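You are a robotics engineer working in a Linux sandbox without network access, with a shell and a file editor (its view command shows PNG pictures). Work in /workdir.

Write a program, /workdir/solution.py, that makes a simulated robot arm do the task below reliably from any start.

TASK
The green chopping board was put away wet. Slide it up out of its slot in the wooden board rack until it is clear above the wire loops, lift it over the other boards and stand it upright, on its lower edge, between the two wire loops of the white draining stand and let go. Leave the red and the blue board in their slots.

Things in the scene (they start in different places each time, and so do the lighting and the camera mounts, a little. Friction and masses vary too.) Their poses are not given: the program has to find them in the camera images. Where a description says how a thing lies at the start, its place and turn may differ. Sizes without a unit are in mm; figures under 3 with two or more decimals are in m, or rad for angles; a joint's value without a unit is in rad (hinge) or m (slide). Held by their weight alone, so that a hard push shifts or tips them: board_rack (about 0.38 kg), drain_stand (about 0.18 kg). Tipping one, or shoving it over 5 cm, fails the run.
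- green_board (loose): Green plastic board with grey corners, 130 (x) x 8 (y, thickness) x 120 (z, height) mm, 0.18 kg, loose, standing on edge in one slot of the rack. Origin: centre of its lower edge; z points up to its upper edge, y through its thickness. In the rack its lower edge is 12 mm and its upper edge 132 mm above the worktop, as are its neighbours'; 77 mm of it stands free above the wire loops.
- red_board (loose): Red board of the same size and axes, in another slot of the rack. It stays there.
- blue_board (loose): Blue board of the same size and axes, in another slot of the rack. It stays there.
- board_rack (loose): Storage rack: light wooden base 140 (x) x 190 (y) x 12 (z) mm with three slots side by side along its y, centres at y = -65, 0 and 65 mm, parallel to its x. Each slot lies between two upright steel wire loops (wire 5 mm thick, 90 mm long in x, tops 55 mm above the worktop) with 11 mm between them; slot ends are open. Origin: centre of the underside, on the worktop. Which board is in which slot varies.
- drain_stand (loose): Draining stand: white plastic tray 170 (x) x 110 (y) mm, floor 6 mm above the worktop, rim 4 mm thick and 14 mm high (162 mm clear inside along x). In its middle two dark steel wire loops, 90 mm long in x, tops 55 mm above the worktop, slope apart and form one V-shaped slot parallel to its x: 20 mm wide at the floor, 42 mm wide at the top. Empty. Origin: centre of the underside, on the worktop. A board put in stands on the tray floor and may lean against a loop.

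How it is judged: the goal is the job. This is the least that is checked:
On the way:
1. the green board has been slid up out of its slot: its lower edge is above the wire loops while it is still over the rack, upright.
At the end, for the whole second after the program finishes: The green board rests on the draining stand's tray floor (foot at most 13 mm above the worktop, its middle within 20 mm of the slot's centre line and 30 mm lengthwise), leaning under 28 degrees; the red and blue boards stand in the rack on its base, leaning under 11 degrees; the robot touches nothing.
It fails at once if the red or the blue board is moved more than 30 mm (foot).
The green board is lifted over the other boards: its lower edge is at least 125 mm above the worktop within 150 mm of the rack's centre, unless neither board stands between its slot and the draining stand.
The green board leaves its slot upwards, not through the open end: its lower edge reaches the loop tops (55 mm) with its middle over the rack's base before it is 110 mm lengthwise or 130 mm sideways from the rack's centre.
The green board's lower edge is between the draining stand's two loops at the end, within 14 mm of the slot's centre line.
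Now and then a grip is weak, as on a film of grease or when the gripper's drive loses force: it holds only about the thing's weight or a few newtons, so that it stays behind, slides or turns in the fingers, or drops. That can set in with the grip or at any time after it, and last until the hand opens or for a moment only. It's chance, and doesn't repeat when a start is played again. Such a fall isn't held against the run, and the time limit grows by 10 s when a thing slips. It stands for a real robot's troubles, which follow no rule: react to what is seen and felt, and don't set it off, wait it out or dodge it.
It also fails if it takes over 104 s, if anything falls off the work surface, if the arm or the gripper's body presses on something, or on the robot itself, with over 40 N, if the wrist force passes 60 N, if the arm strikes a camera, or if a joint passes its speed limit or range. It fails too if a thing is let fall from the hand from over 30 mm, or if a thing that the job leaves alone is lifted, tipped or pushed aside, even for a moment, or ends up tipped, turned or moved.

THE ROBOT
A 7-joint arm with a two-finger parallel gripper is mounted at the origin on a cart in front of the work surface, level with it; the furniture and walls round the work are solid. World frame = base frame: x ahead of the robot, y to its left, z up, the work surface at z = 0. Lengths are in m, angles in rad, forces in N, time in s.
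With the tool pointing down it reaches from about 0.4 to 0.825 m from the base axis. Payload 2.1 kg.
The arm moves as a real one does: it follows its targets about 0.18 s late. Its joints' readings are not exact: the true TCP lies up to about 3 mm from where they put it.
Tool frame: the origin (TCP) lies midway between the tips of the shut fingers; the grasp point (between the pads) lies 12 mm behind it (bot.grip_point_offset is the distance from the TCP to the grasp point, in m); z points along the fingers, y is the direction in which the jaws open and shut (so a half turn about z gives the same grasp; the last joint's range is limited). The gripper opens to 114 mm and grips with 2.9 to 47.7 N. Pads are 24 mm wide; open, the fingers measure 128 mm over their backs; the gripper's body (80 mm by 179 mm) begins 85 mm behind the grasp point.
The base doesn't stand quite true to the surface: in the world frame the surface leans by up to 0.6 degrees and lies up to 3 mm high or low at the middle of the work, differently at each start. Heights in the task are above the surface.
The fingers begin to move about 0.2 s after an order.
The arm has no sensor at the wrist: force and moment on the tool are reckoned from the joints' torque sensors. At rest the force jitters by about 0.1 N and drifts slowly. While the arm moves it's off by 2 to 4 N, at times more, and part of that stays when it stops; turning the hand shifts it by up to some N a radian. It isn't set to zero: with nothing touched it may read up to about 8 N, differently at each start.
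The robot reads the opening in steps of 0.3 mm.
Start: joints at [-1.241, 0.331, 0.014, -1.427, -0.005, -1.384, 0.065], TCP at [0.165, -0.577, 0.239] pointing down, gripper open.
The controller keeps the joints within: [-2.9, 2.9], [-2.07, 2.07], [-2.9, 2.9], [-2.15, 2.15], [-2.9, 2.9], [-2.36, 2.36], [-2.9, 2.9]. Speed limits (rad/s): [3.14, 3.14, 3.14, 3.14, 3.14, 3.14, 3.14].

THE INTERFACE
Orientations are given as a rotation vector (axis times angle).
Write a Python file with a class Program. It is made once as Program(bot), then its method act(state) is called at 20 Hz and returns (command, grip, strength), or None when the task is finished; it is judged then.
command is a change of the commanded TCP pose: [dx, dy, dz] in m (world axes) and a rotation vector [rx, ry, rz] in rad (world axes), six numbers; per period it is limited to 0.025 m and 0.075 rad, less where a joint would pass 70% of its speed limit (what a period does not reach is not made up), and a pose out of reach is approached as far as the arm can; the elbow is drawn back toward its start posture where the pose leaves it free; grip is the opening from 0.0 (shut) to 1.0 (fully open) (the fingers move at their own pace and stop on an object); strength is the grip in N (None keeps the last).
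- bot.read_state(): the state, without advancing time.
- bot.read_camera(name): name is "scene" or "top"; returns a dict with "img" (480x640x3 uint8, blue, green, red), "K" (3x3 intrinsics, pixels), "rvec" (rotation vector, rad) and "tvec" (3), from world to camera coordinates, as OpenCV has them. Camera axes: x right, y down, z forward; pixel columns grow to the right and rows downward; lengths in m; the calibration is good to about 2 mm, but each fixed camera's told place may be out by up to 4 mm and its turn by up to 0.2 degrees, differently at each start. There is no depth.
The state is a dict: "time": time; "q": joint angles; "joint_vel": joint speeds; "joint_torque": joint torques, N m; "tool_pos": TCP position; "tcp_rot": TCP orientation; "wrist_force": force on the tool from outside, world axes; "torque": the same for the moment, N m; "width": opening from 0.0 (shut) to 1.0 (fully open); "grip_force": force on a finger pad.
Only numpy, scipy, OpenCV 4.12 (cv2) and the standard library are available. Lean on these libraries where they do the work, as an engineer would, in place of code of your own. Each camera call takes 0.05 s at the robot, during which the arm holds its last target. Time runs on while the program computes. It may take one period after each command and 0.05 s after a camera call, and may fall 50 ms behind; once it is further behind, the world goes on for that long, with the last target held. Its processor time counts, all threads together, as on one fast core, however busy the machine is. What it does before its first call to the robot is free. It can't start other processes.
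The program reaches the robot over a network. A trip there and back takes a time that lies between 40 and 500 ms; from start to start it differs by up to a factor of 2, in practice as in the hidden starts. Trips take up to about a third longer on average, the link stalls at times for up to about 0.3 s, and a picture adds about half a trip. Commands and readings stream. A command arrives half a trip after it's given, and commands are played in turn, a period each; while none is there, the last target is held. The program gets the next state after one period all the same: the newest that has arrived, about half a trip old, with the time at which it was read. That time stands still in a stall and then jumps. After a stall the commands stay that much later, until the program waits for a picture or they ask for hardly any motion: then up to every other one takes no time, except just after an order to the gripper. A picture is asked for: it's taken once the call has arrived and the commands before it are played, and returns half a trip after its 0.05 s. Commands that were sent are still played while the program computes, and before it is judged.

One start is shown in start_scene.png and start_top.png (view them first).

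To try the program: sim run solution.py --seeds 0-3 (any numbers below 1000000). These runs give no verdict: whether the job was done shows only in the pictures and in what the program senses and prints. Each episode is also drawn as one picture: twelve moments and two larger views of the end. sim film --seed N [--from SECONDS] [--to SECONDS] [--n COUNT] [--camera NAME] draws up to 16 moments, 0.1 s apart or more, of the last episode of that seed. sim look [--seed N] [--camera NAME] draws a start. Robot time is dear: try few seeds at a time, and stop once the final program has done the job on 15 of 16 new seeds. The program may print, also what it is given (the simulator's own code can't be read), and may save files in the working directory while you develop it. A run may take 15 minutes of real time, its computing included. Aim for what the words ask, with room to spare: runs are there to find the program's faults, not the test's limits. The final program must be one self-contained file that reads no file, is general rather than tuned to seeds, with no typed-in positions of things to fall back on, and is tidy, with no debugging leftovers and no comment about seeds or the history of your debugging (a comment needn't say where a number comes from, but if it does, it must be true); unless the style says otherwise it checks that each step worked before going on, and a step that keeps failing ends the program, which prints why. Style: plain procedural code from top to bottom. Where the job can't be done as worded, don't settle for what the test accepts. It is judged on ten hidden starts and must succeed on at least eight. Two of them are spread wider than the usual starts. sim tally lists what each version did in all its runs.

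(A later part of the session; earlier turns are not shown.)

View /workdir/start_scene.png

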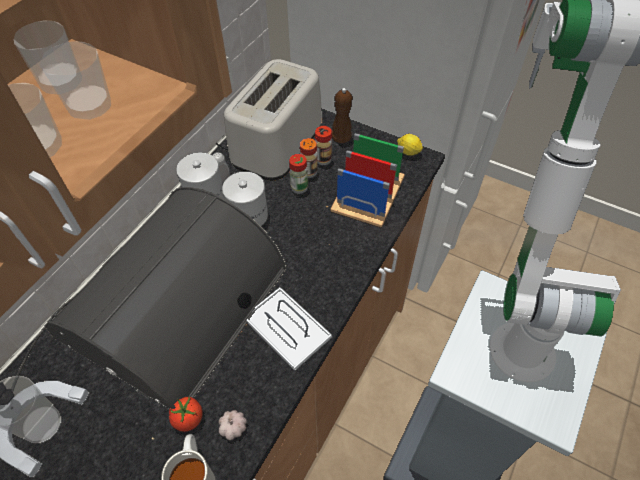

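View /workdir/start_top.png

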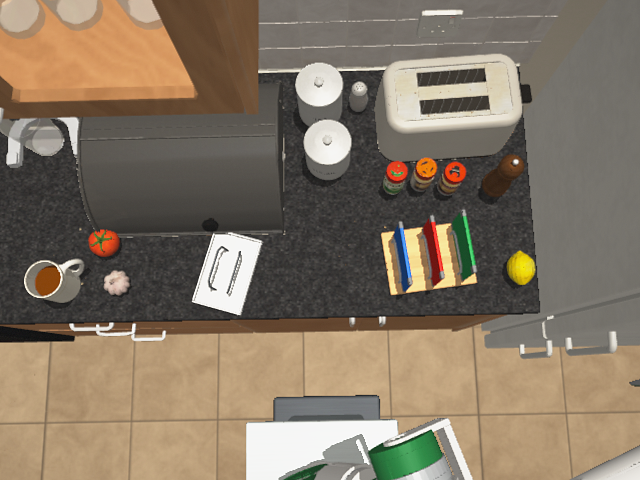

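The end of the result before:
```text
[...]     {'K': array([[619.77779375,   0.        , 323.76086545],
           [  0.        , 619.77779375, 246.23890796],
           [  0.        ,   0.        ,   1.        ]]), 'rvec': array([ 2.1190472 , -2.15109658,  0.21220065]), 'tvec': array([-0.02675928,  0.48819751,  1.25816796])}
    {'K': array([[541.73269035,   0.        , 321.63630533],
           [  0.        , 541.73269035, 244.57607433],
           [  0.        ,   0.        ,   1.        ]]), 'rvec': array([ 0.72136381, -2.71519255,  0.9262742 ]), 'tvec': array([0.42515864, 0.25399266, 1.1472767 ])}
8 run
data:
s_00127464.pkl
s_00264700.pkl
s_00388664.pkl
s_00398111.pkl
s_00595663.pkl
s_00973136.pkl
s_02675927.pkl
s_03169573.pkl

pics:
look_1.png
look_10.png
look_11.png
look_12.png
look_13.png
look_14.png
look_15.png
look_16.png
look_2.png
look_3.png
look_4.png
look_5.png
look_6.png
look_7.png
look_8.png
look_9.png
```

```bash
cd /workdir; i=0; for h in 00127464 00973136 00264700 00398111 00595663 00388664 03169573 02675927; do mv data/s_$h.pkl data/start$i.pkl; i=$((i+1)); done
cat > v.py <<'E'
import cv2,numpy as np,pickle
def P(c): return c['K']@np.c_[cv2.Rodrigues(c['rvec'])[0],c['tvec']]
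def load(i): return pickle.load(open(f'data/start{i}.pkl','rb'))
def back(c,u,v,z):
    R=cv2.Rodrigues(c['rvec'])[0];o=-R.T@c['tvec'];d=R.T@np.linalg.inv(c['K'])@[u,v,1];return o+d*(z-o[2])/d[2]
def tri(d,a,b):
    X=cv2.triangulatePoints(P(d['top']),P(d['scene']),np.float64(a),np.float64(b)).ravel();return X[:3]/X[3]
E
python3 -c "
from v import *
d=load(0)
for n in ('top','scene'):
  c=d[n];print(-cv2.Rodrigues(c['rvec'])[0].T@c['tvec'])
cv2.imwrite('a.png',np.vstack([cv2.resize(d[n]['img'],None,fx=2,fy=2,interpolation=cv2.INTER_CUBIC) for n in ('top','scene')]))
z=lambda im,x,y:cv2.resize(im[y-65:y+65,x-65:x+65],None,fx=6,fy=6,interpolation=cv2.INTER_NEAREST)
cv2.imwrite('b.png',np.vstack([np.hstack([z(d['top']['img'],385,245),z(d['scene']['img'],330,205)]),np.hstack([z(d['top']['img'],190,260),z(d['scene']['img'],255,360)])]))
"
```

View /workdir/a.png

View /workdir/b.png

```text
[ 0.25682597 -0.00421273  1.33473097]
[0.11885996 0.63895739 1.0710944 ]
```

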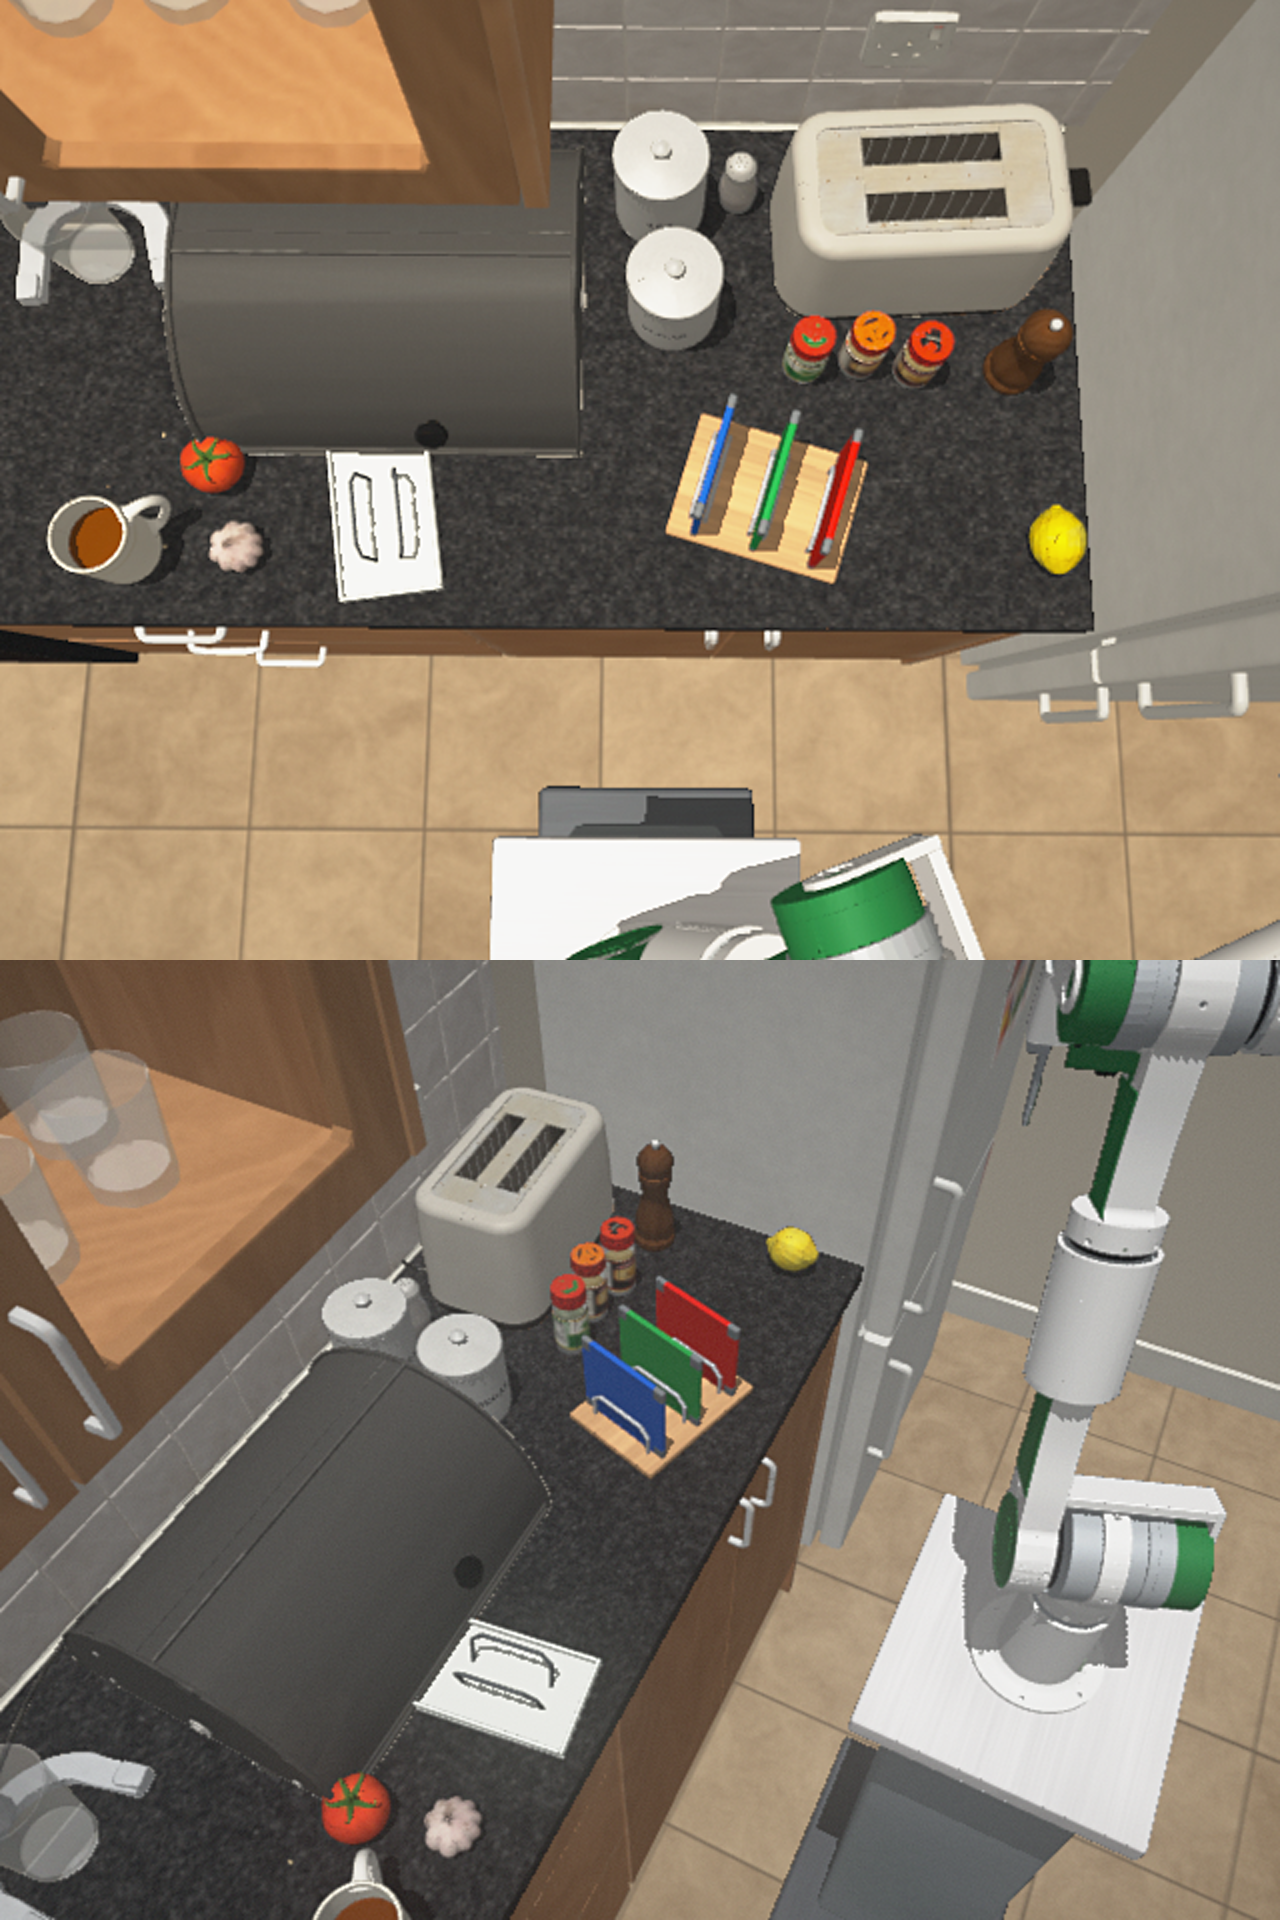

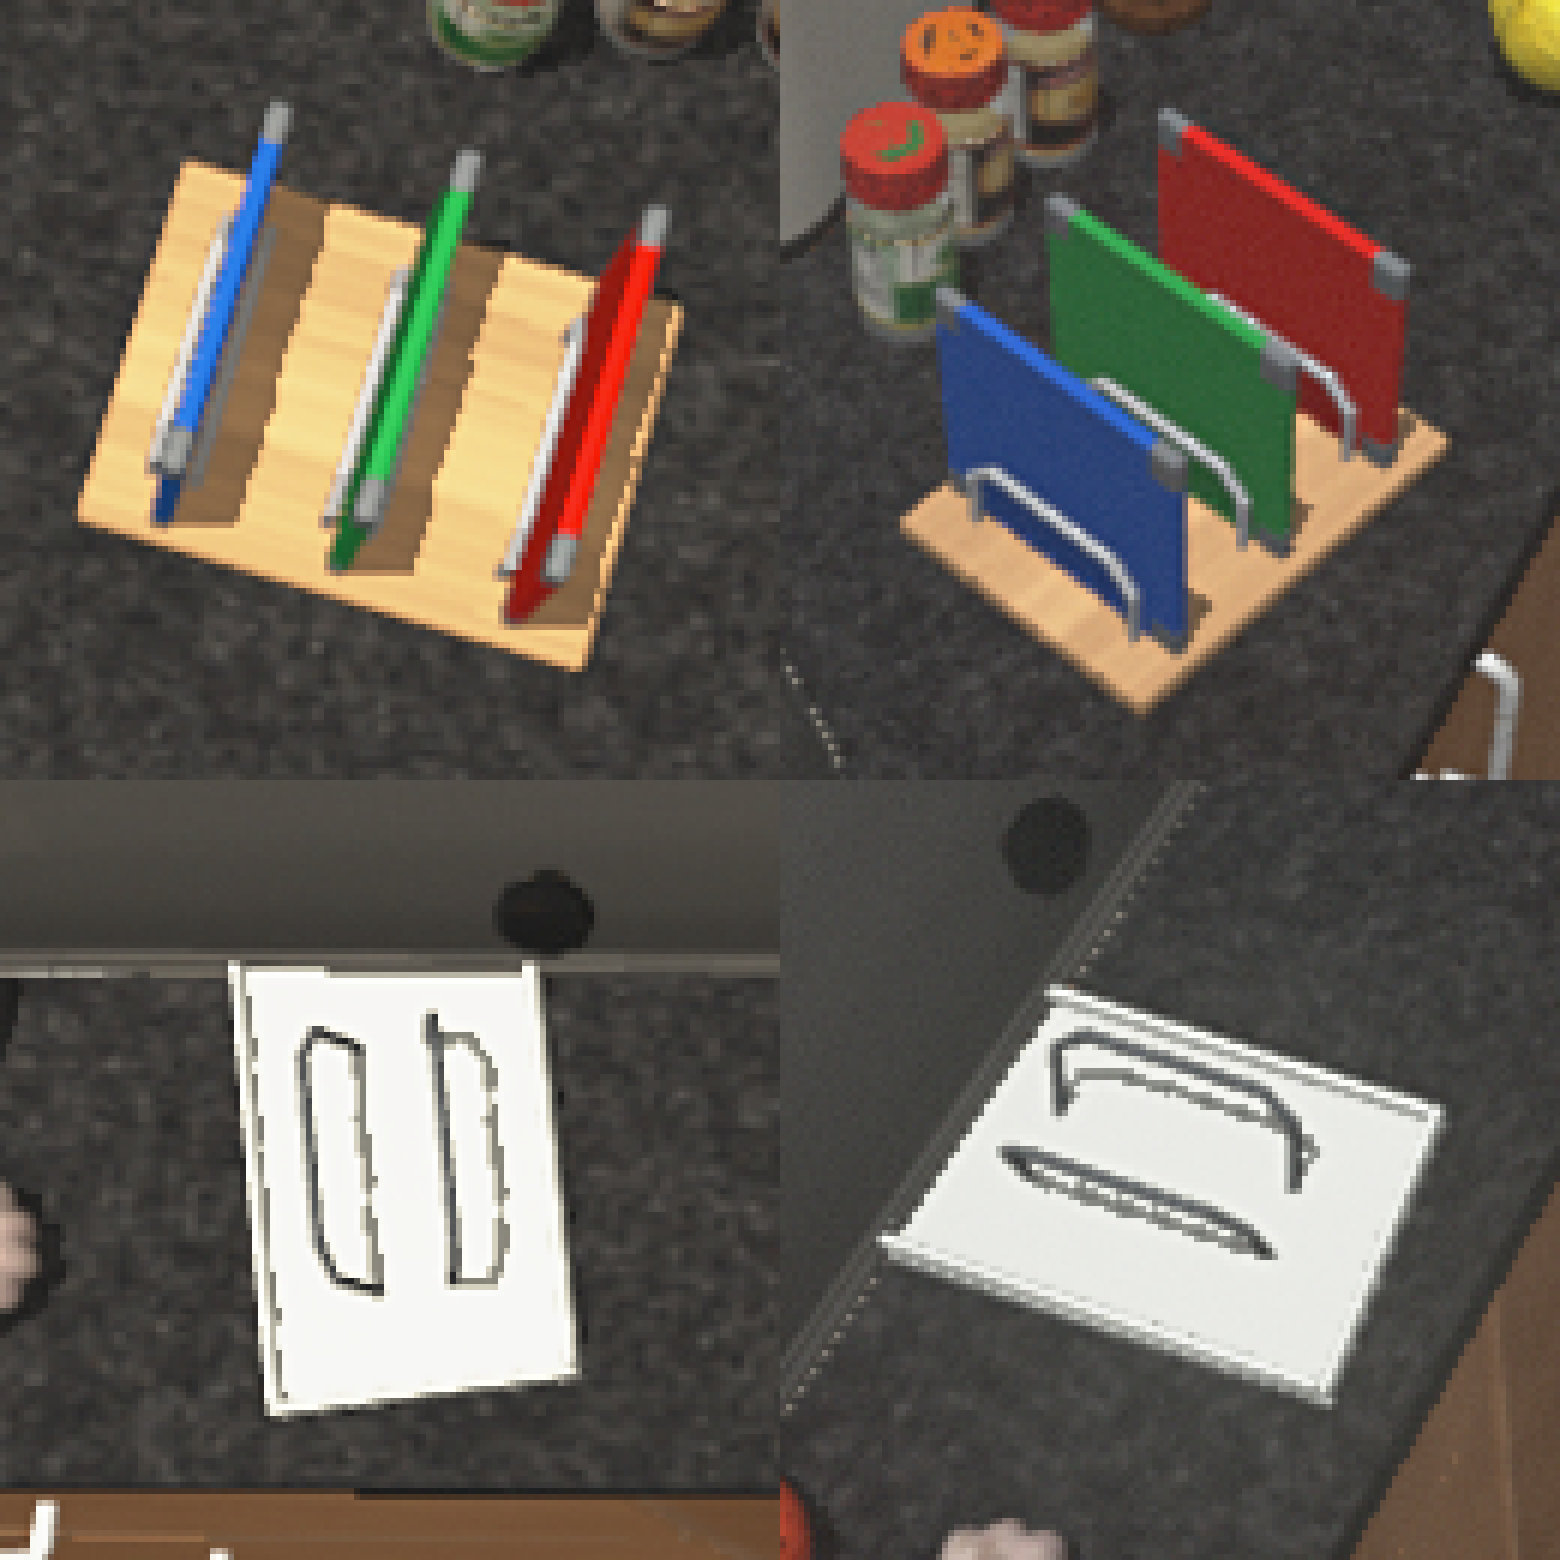

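```bash
cd /workdir; cat >> v.py <<'E'
def rect(c,z,x0,x1,y0,y1,s):
    # rows: x descending, cols: y descending
    A=np.array([[0,-s,x1],[-s,0,y1],[0,0,z],[0,0,1]])
    return cv2.warpPerspective(c['img'],P(c)@A,(int(round((y1-y0)/s)),int(round((x1-x0)/s))),flags=cv2.INTER_CUBIC|cv2.WARP_INVERSE_MAP)
E
python3 -c "
from v import *
np.set_printoptions(precision=3,suppress=True)
d=load(0)
t=d['top']
print('counter corner',back(t,546,314,0),'bin front',back(t,289,228,0),back(t,130,226,0))
h=lambda a:(a[0]/2,a[1]/2); g=lambda a:(a[0]/2,(a[1]-960)/2)
print('knob',tri(d,h((431,433)),g((469,1572))))
print('cupboard corner',tri(d,h((548,205)),g((425,1150))))
print('fridge handle top',tri(d,h((1240,710)),g((958,1190))),'bot',tri(d,h((1145,710)),g((920,1308))))
print('pepper',tri(d,h((1056,324)),g((655,1143))),'jar',tri(d,h((813,337)),g((568,1285))),'can',tri(d,h((675,268)),g((458,1336))))
rows=[]
for n in ('top','scene'):
  im=[rect(load(i)[n],.014,.42,.72,.08,.38,.0007) for i in range(8)]
  rows+=[np.hstack(im[:4]),np.hstack(im[4:])]
cv2.imwrite('a.png',np.vstack(rows))
"
```

View /workdir/a.png

```text
counter corner [ 0.372 -0.477  0.   ] bin front [0.559 0.078 0.   ] [0.563 0.429 0.   ]
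knob [0.56  0.224 0.085]
cupboard corner [0.629 0.07  0.495]
fridge handle top [ 0.282 -0.594  0.073] bot [ 0.288 -0.59  -0.16 ]
pepper [ 0.655 -0.405  0.159] jar [ 0.659 -0.171  0.106] can [ 0.728 -0.028  0.12 ]
```

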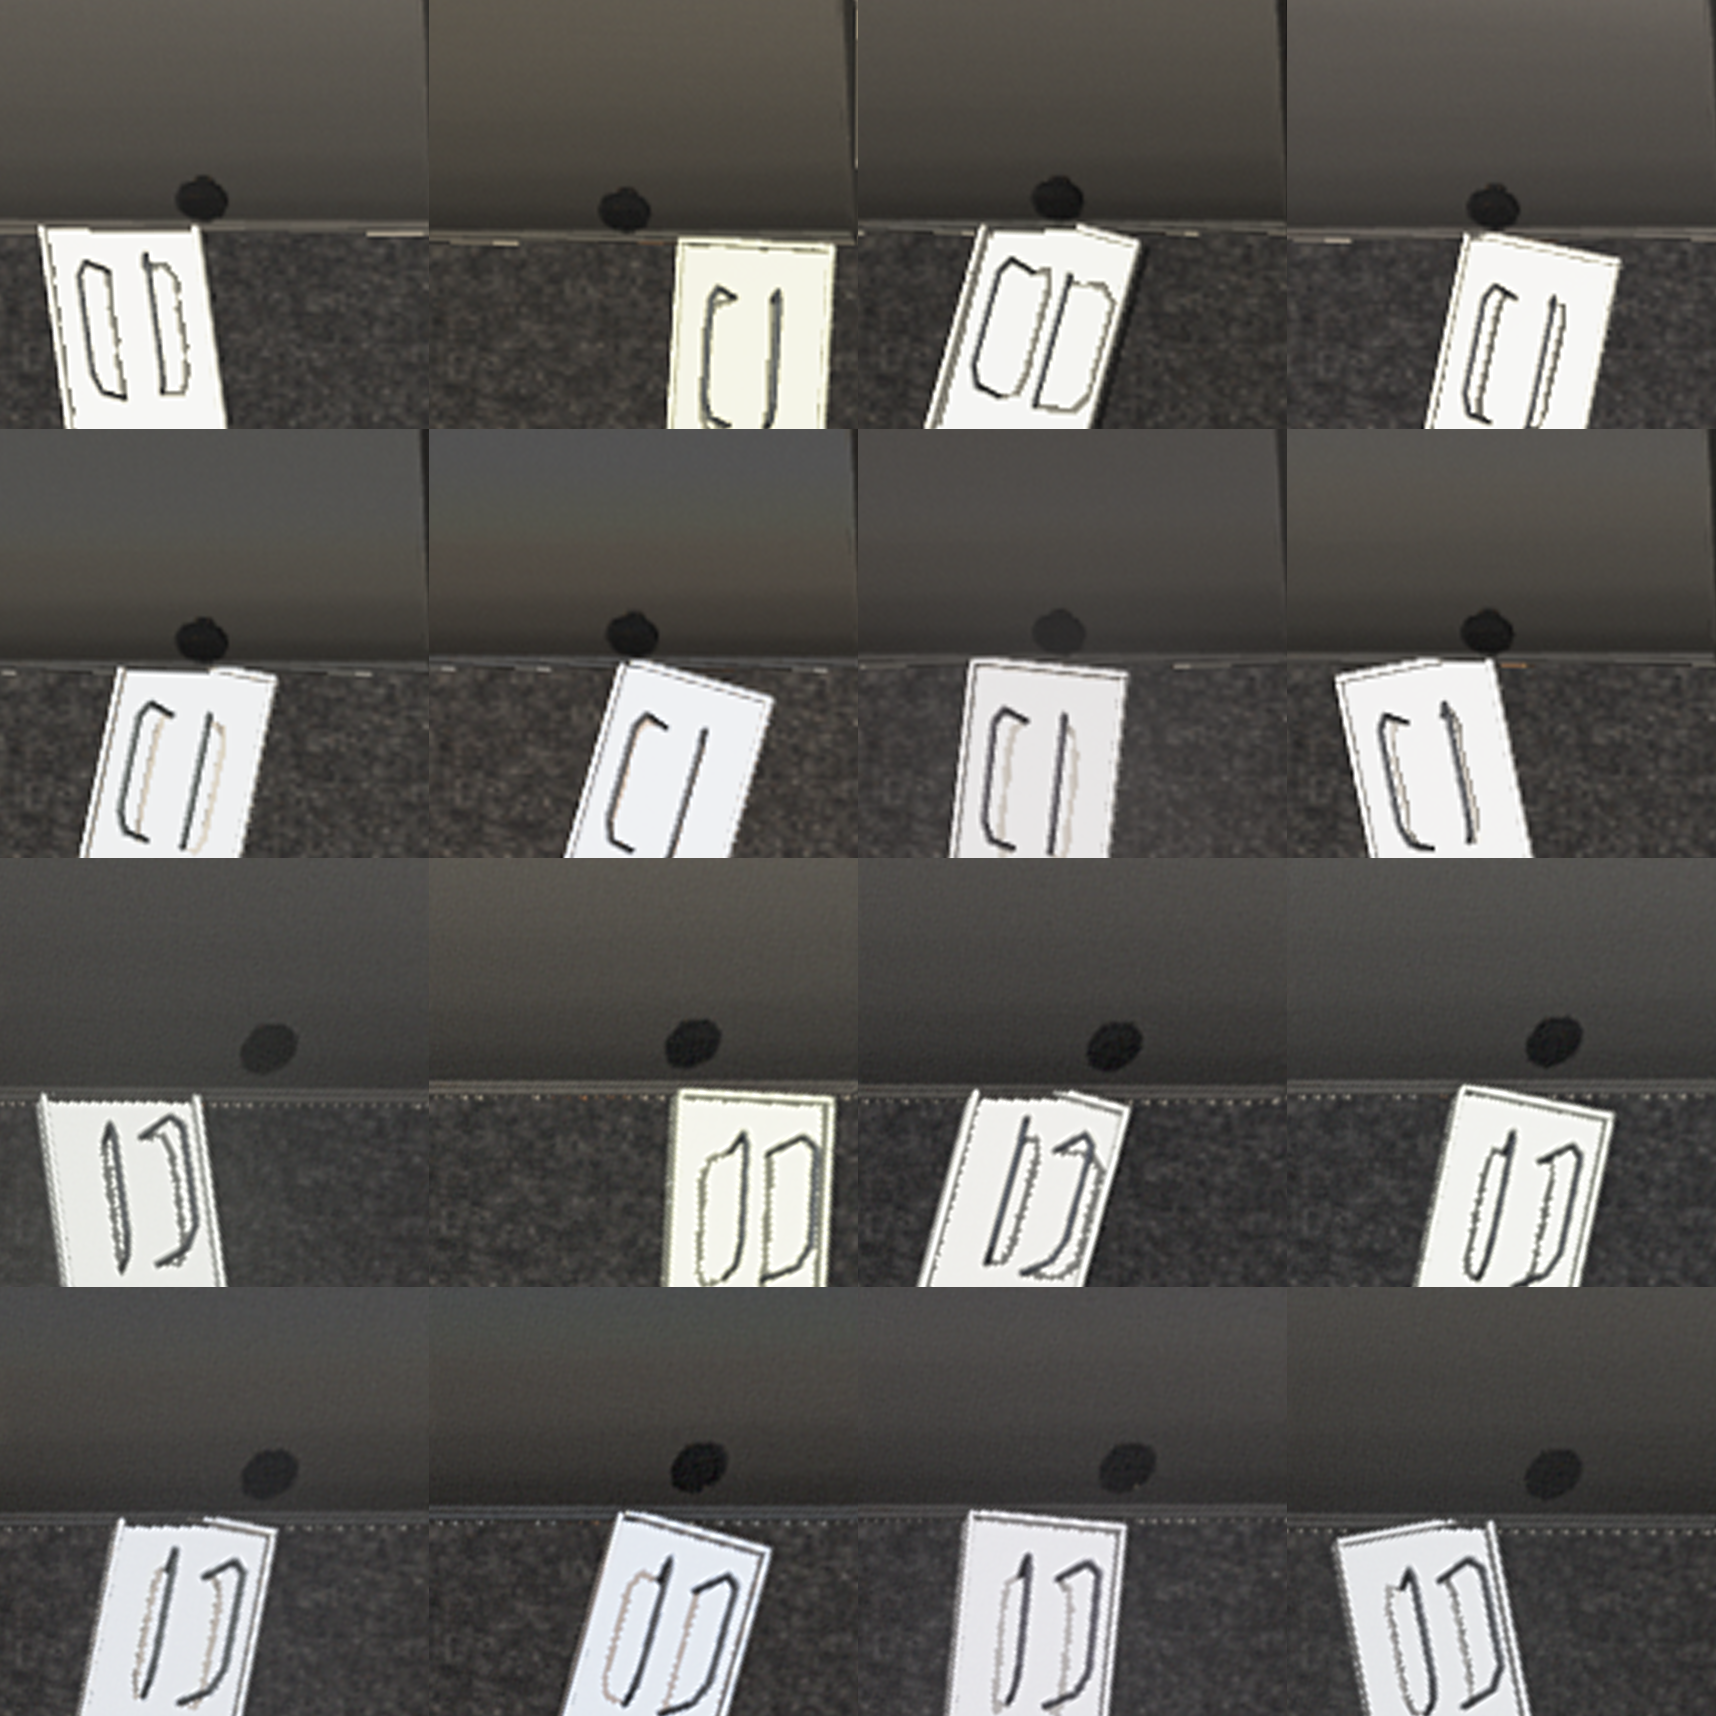

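```bash
cd /workdir; cat > perc.py <<'E'
import itertools
import cv2
import numpy as np
from scipy.optimize import least_squares
from scipy.spatial.transform import Rotation

BOARD_LENGTH, BOARD_THICKNESS, BOARD_HEIGHT = 0.130, 0.008, 0.120
GREY_CORNER = 0.014
RACK_FLOOR=0.012
UP=np.array([0,0,1.])
HALF=BOARD_LENGTH/2
BOARD_SHAPE = np.array([(side * x, y, z) for side in (-1, 1) for y in (-0.004, 0.004)
    for x, z in ((HALF - GREY_CORNER, 0), (HALF, GREY_CORNER), (HALF, BOARD_HEIGHT - GREY_CORNER), (HALF - GREY_CORNER, BOARD_HEIGHT))])
TRAY_SHAPE = np.array(list(itertools.product((-0.085, 0.085), (-0.055, 0.055), (0, 0.014))))

def camera_matrix(view):
    return view["K"] @ np.column_stack([cv2.Rodrigues(view["rvec"])[0], view["tvec"]])

def project(view, points):
    return cv2.perspectiveTransform(np.reshape(points, (-1, 1, 3)), camera_matrix(view))[:, 0]

def colour_mask(view, colour):
    img=view["img"]
    hsv = cv2.cvtColor(img, cv2.COLOR_BGR2HSV)
    lo,hi={"green":((50,95,35),(85,255,255)),"white":((0,0,135),(180,60,255))}[colour]
    return cv2.inRange(hsv,lo,hi)

def outlines(view, colour):
    mask = cv2.morphologyEx(colour_mask(view,colour), cv2.MORPH_CLOSE, np.ones((5, 5), np.uint8))
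    found, _ = cv2.findContours(mask, cv2.RETR_EXTERNAL, cv2.CHAIN_APPROX_NONE)
    return [c[:, 0].astype(np.float32) for c in found if cv2.contourArea(c) > 60]

def stereo_blobs(views, colour, max_height):
    found=[]
    for pair in itertools.product(*(outlines(v, colour) for v in views)):
        centres=[np.float64(o.mean(0)) for o in pair]
        p=cv2.triangulatePoints(*map(camera_matrix,views),*centres)[:,0]
        p=p[:3]/p[3]
        miss=max(np.linalg.norm(project(v,p)-c) for v,c in zip(views,centres))
        if miss<12 and -0.03<p[2]<max_height and 0.33<np.hypot(*p[:2])<0.85:
            found.append((np.prod([cv2.contourArea(o) for o in pair]),p,pair))
    return max(found,key=lambda f:f[0])[1:] if found else None

def distance_outside(view, vertices, pixels):
    pts=project(view,vertices)
    hull=pts[cv2.convexHull(pts.astype(np.float32),returnPoints=False)[:,0]]
    e=np.roll(hull,-1,0)-hull
    n=np.c_[e[:,1],-e[:,0]]/np.linalg.norm(e,axis=1)[:,None]
    return (pixels@n.T-(hull*n).sum(1)).max(1)+0.5

def fit(views, pair, shape, pos, rot, sig_z, sig_tilt):
    def pose(p): return pos+p[:3]*1e-3, rot*Rotation.from_rotvec(p[3:6]*1e-2)
    def dist(p):
        t,r=pose(p); V=r.apply(shape)+t
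        return np.concatenate([distance_outside(v,V,o+s) for v,o,s in zip(views,pair,p[6:].reshape(-1,2))])
    def res(p):
        d=dist(p)
        d=np.where(d>0,d/(1+(d/2)**2)**.25,d/np.sqrt(1+(d/1.5)**2))
        return np.r_[d*.5,p[6:]/1.3,p[2]*1e-3/sig_z,p[3:5]*1e-2/sig_tilt]
    s=least_squares(res,np.zeros(6+2*len(views)),max_nfev=60,ftol=1e-5)
    return *pose(s.x),s.cost,np.mean(abs(dist(s.x))<1.5),s.x[6:],s.nfev

def heading(view, outline, z):
    M=camera_matrix(view); H=np.c_[M[:,:2],M[:,2]*z+M[:,3]]
    pts=cv2.perspectiveTransform(outline[:,None],np.linalg.inv(H))
    b=cv2.boxPoints(cv2.minAreaRect(pts*1000))
    e=max(b[1]-b[0],b[2]-b[1],key=np.linalg.norm)
    return (np.arctan2(e[1],e[0])+np.pi/2)%np.pi-np.pi/2
E
cat > t1.py <<'E'
from v import *
from perc import *
import time
np.set_printoptions(precision=4,suppress=True)
tiles=[]
for i in range(8):
    d=load(i);V=[d['top'],d['scene']];row=[]
    for col,sh,z,mh,st in(('green',BOARD_SHAPE,.012,.2,.03),('white',TRAY_SHAPE,0,.04,.005)):
        t=time.time()
        p,pair=stereo_blobs(V,col,mh)
        r=fit(V,pair,sh,np.r_[p[:2],z],Rotation.from_euler('z',heading(V[0],pair[0],p[2])),.002,st)
        print(i,col,p,r[0],r[1].as_euler('xyz',degrees=True).round(1),round(r[2],1),round(r[3],2),r[4].round(1),r[5],round(time.time()-t,2))
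        for v,o,s in zip(V,pair,r[4].reshape(2,2)):
            c=o.mean(0).astype(int)-48
            im=cv2.resize(v['img'][c[1]:c[1]+96,c[0]:c[0]+96],None,fx=5,fy=5,interpolation=0)
            for q in o: cv2.circle(im,tuple(((q-c)*5+2).astype(int)),1,(0,255,255),-1)
            cv2.polylines(im,[cv2.convexHull(((project(v,r[1].apply(sh)+r[0])-s-c)*5+2).round().astype(np.int32))],True,(255,0,255),1)
            row.append(im)
    tiles.append(np.hstack(row))
cv2.imwrite('a.png',np.vstack([tiles[i] for i in (0,1,4,5)]))
E
python3 t1.py
```

View /workdir/a.png

```text
0 green [ 0.5079 -0.1288  0.078 ] [ 0.5116 -0.1308  0.0116] [ -0.6  -0.1 -17.4] 18.4 0.81 [ 0.5  0.7 -1.1 -0.1] 8 0.03
0 white [0.4799 0.2887 0.0049] [ 0.486   0.2865 -0.0002] [0.  0.  7.8] 30.0 0.81 [ 0.8  1.6 -1.7 -0.3] 20 0.08
1 green [ 0.5161 -0.246   0.1001] [ 0.5257 -0.2506  0.0116] [-0.4 -0.4 14.9] 28.0 0.68 [-0.1 -0.6  0.7  0.1] 15 0.03
1 white [0.4697 0.1568 0.011 ] [ 0.471   0.1543 -0.0003] [ 0.1  0.1 -3. ] 14.4 0.99 [ 1.  -1.2  0.5  0.7] 8 0.04
2 green [ 0.4822 -0.26    0.0648] [ 0.4849 -0.2578  0.0108] [ -1.2  -0.4 -14.5] 25.0 0.77 [-1.   0.6  0.  -2. ] 8 0.02
2 white [ 0.4812  0.262  -0.0045] [ 0.4825  0.2617 -0.0007] [ -0.    0.  -15.2] 23.0 0.87 [-0.5  1.  -0.7 -1.1] 6 0.03
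3 green [ 0.5205 -0.2187  0.0841] [ 0.529  -0.2224  0.0116] [-2.6 -0.2  2.2] 28.8 0.74 [-0.2 -0.2  0.3 -0.2] 12 0.03
3 white [ 0.4695  0.2213 -0.0014] [ 0.4684  0.2198 -0.0002] [ -0.   -0.1 -11.6] 12.1 0.98 [-0.4 -0.5  0.9  0.1] 6 0.05
4 green [ 0.5586 -0.121   0.075 ] [ 0.5556 -0.122   0.0122] [ -1.3  -0.1 -14.4] 21.9 0.83 [ 0.3  0.1 -0.3  0.4] 8 0.02
4 white [0.4717 0.258  0.0083] [ 0.4778  0.2558 -0.0006] [  0.    0.1 -11.3] 21.4 0.88 [ 1.2 -1.1  0.3  0.9] 8 0.06
5 green [ 0.5015 -0.1942  0.0852] [ 0.51   -0.1989  0.0117] [-1.4  0.4 -8.6] 23.6 0.76 [-0.  -0.8  0.7  0.3] 10 0.03
5 white [0.4647 0.2162 0.0085] [ 0.4696  0.2137 -0.0007] [  0.    0.1 -15.7] 10.3 1.0 [ 1.  -1.3  0.6  0.5] 9 0.05
6 green [ 0.517  -0.3179  0.0885] [ 0.526  -0.324   0.0119] [-2.3  0.5 -5.6] 30.7 0.69 [ 0.  -0.2  0.   0.2] 14 0.04
6 white [0.4719 0.2574 0.0047] [ 0.4744  0.2547 -0.0005] [ 0.   0.1 -5.7] 7.7 1.0 [ 0.9 -1.   0.5  0.5] 7 0.04
7 green [ 0.5004 -0.2352  0.078 ] [ 0.5061 -0.2374  0.0115] [ -1.7  -0.  -10.2] 27.4 0.74 [-0.   0.7 -0.8 -0.8] 9 0.02
7 white [0.4703 0.2772 0.0058] [ 0.4738  0.2746 -0.0005] [ 0.1 -0.  11. ] 19.6 0.9 [ 1.1  0.5 -0.8 -0.4] 8 0.04
```

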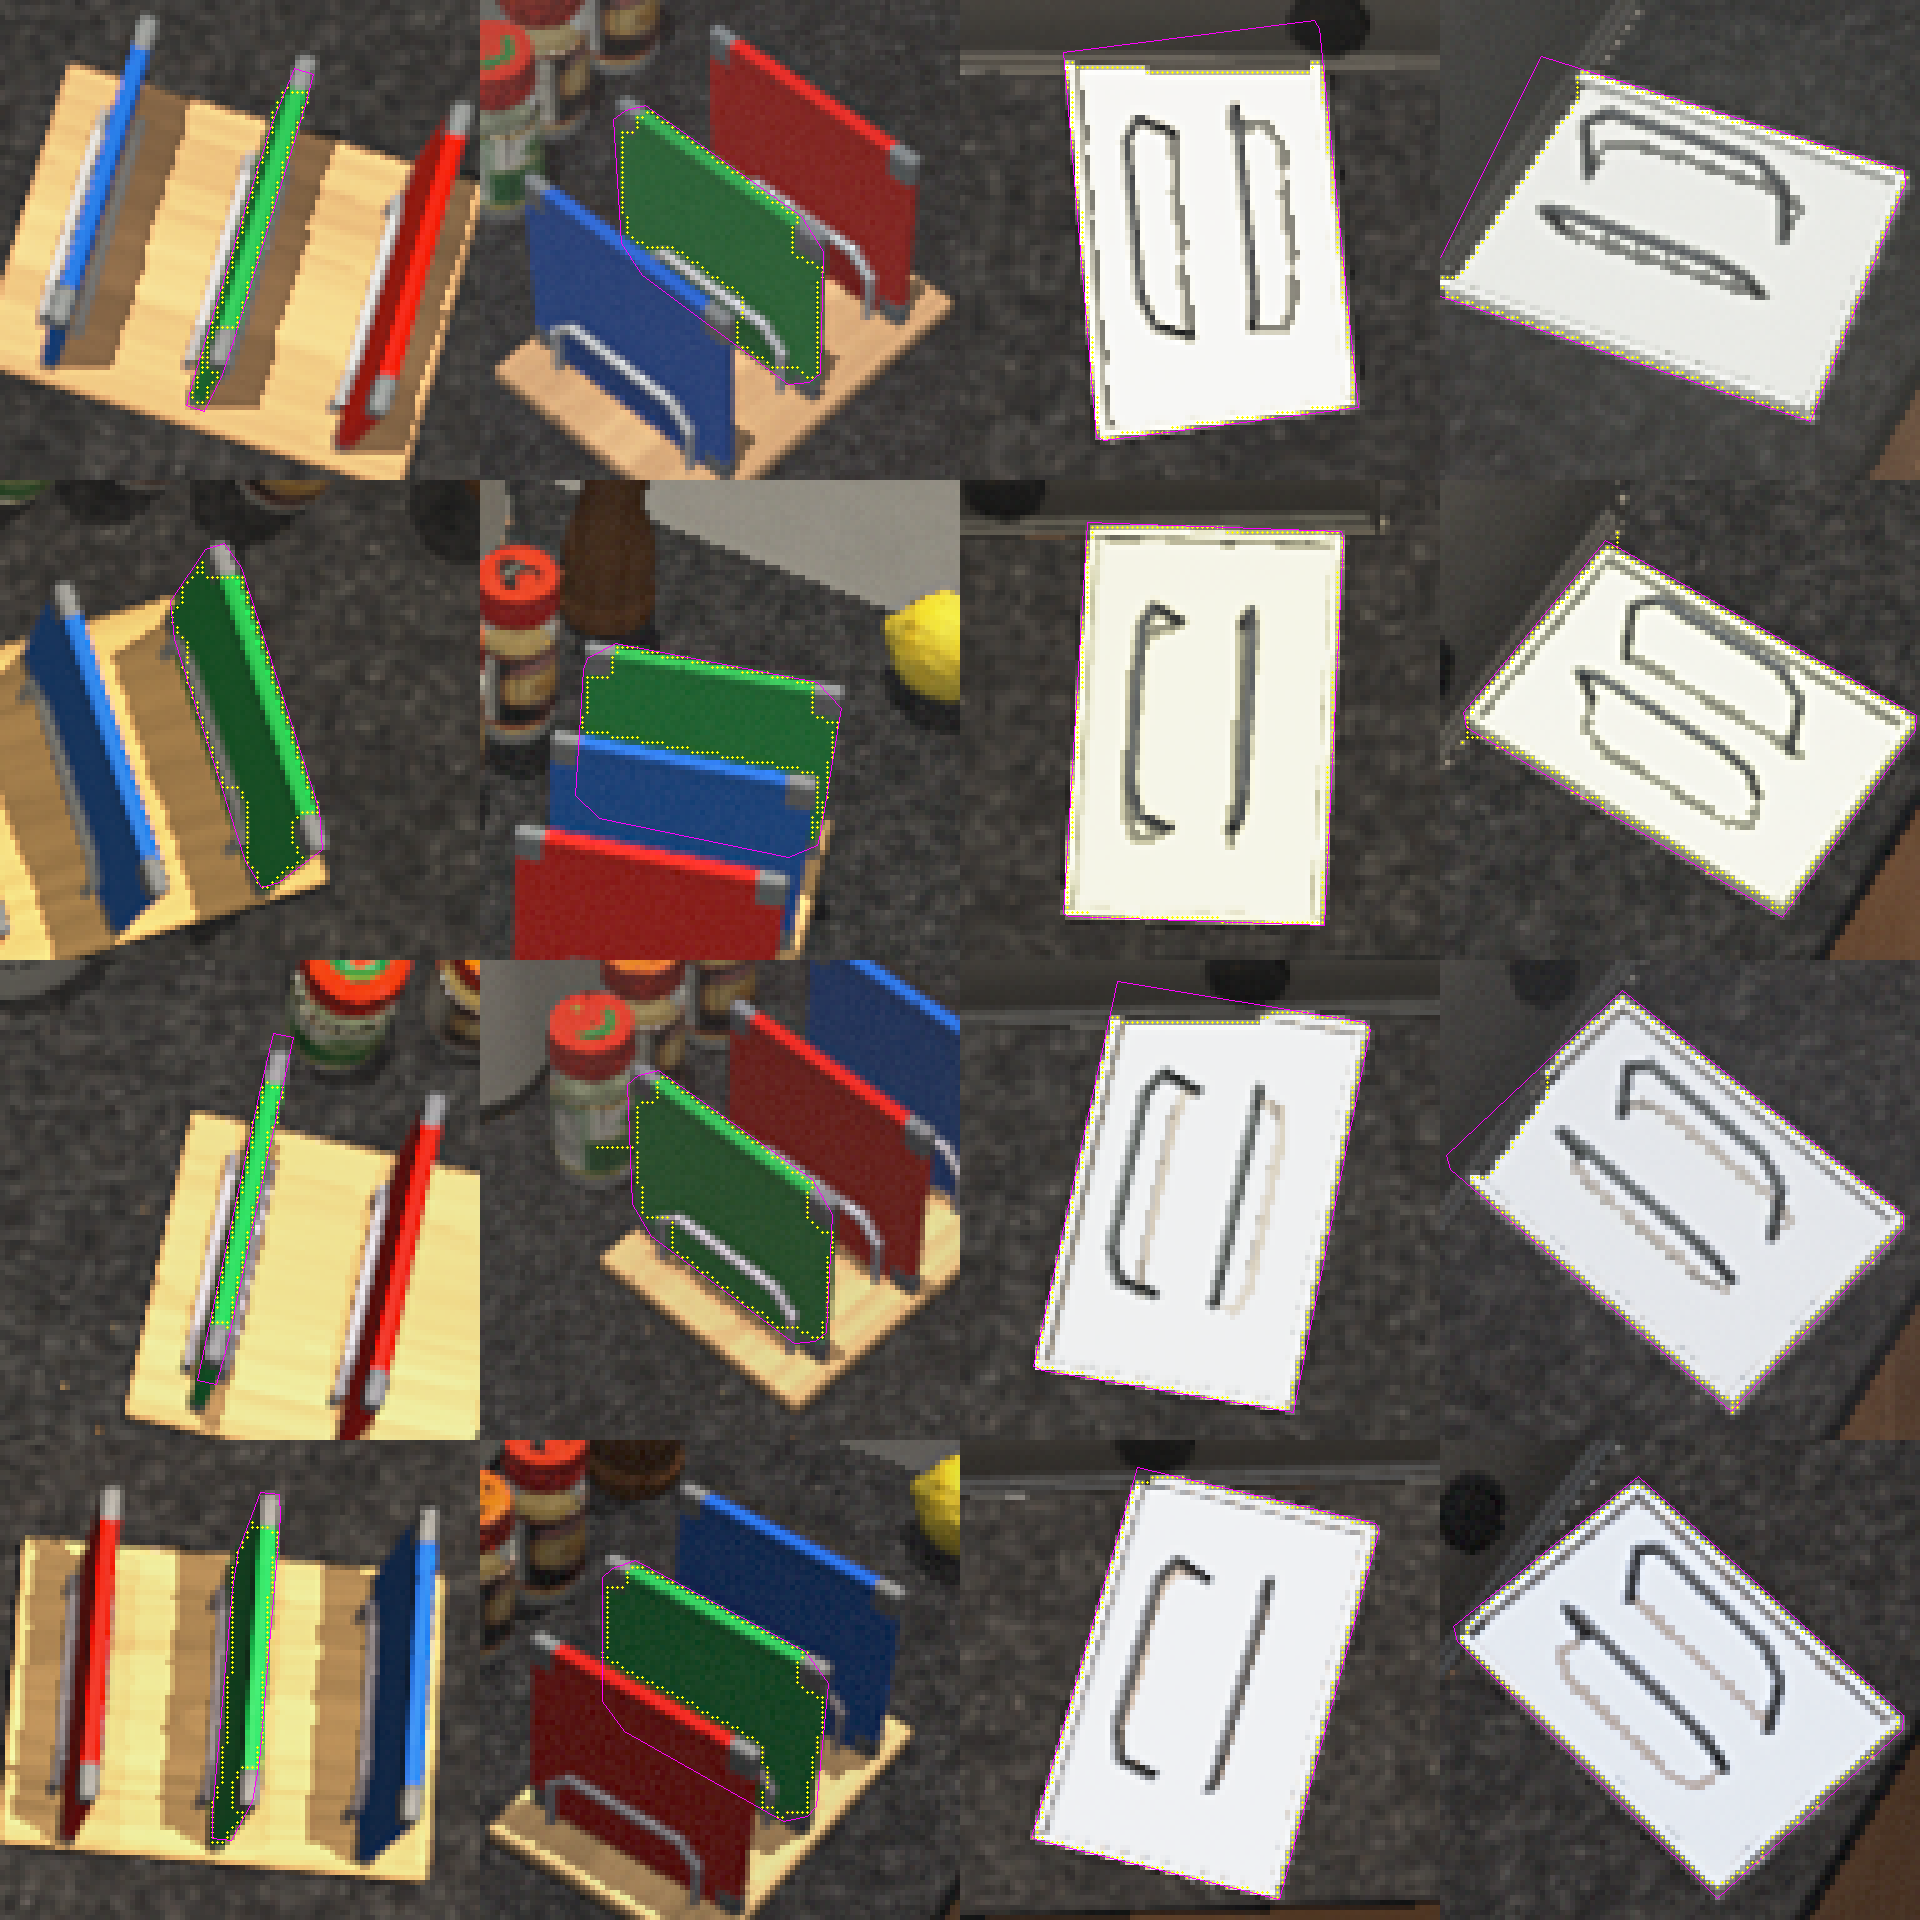

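```bash
cd /workdir; cat > t2.py <<'E'
from v import *
from perc import *
tiles=[]
for i in (1,3,4,6):
    d=load(i);V=[d['top'],d['scene']]
    p,pair=stereo_blobs(V,'green',.2)
    r=fit(V,pair,BOARD_SHAPE,np.r_[p[:2],.012],Rotation.from_euler('z',heading(V[0],pair[0],p[2])),.002,.003)
    R=r[1].as_matrix();s=.00025
    A=np.vstack([np.c_[-R[:,0]*s,-R[:,2]*s,r[0]+R@[.1,.004,.16]],[0,0,1]])
    im=cv2.warpPerspective(V[1]['img'],P(V[1])@A,(800,800),flags=cv2.INTER_CUBIC|cv2.WARP_INVERSE_MAP)
    cv2.rectangle(im,(140,160),(660,640),(255,255,255),1);tiles.append(im)
cv2.imwrite('a.png',np.vstack([np.hstack(tiles[:2]),np.hstack(tiles[2:])]))
E
python3 t2.py
```

View /workdir/a.png

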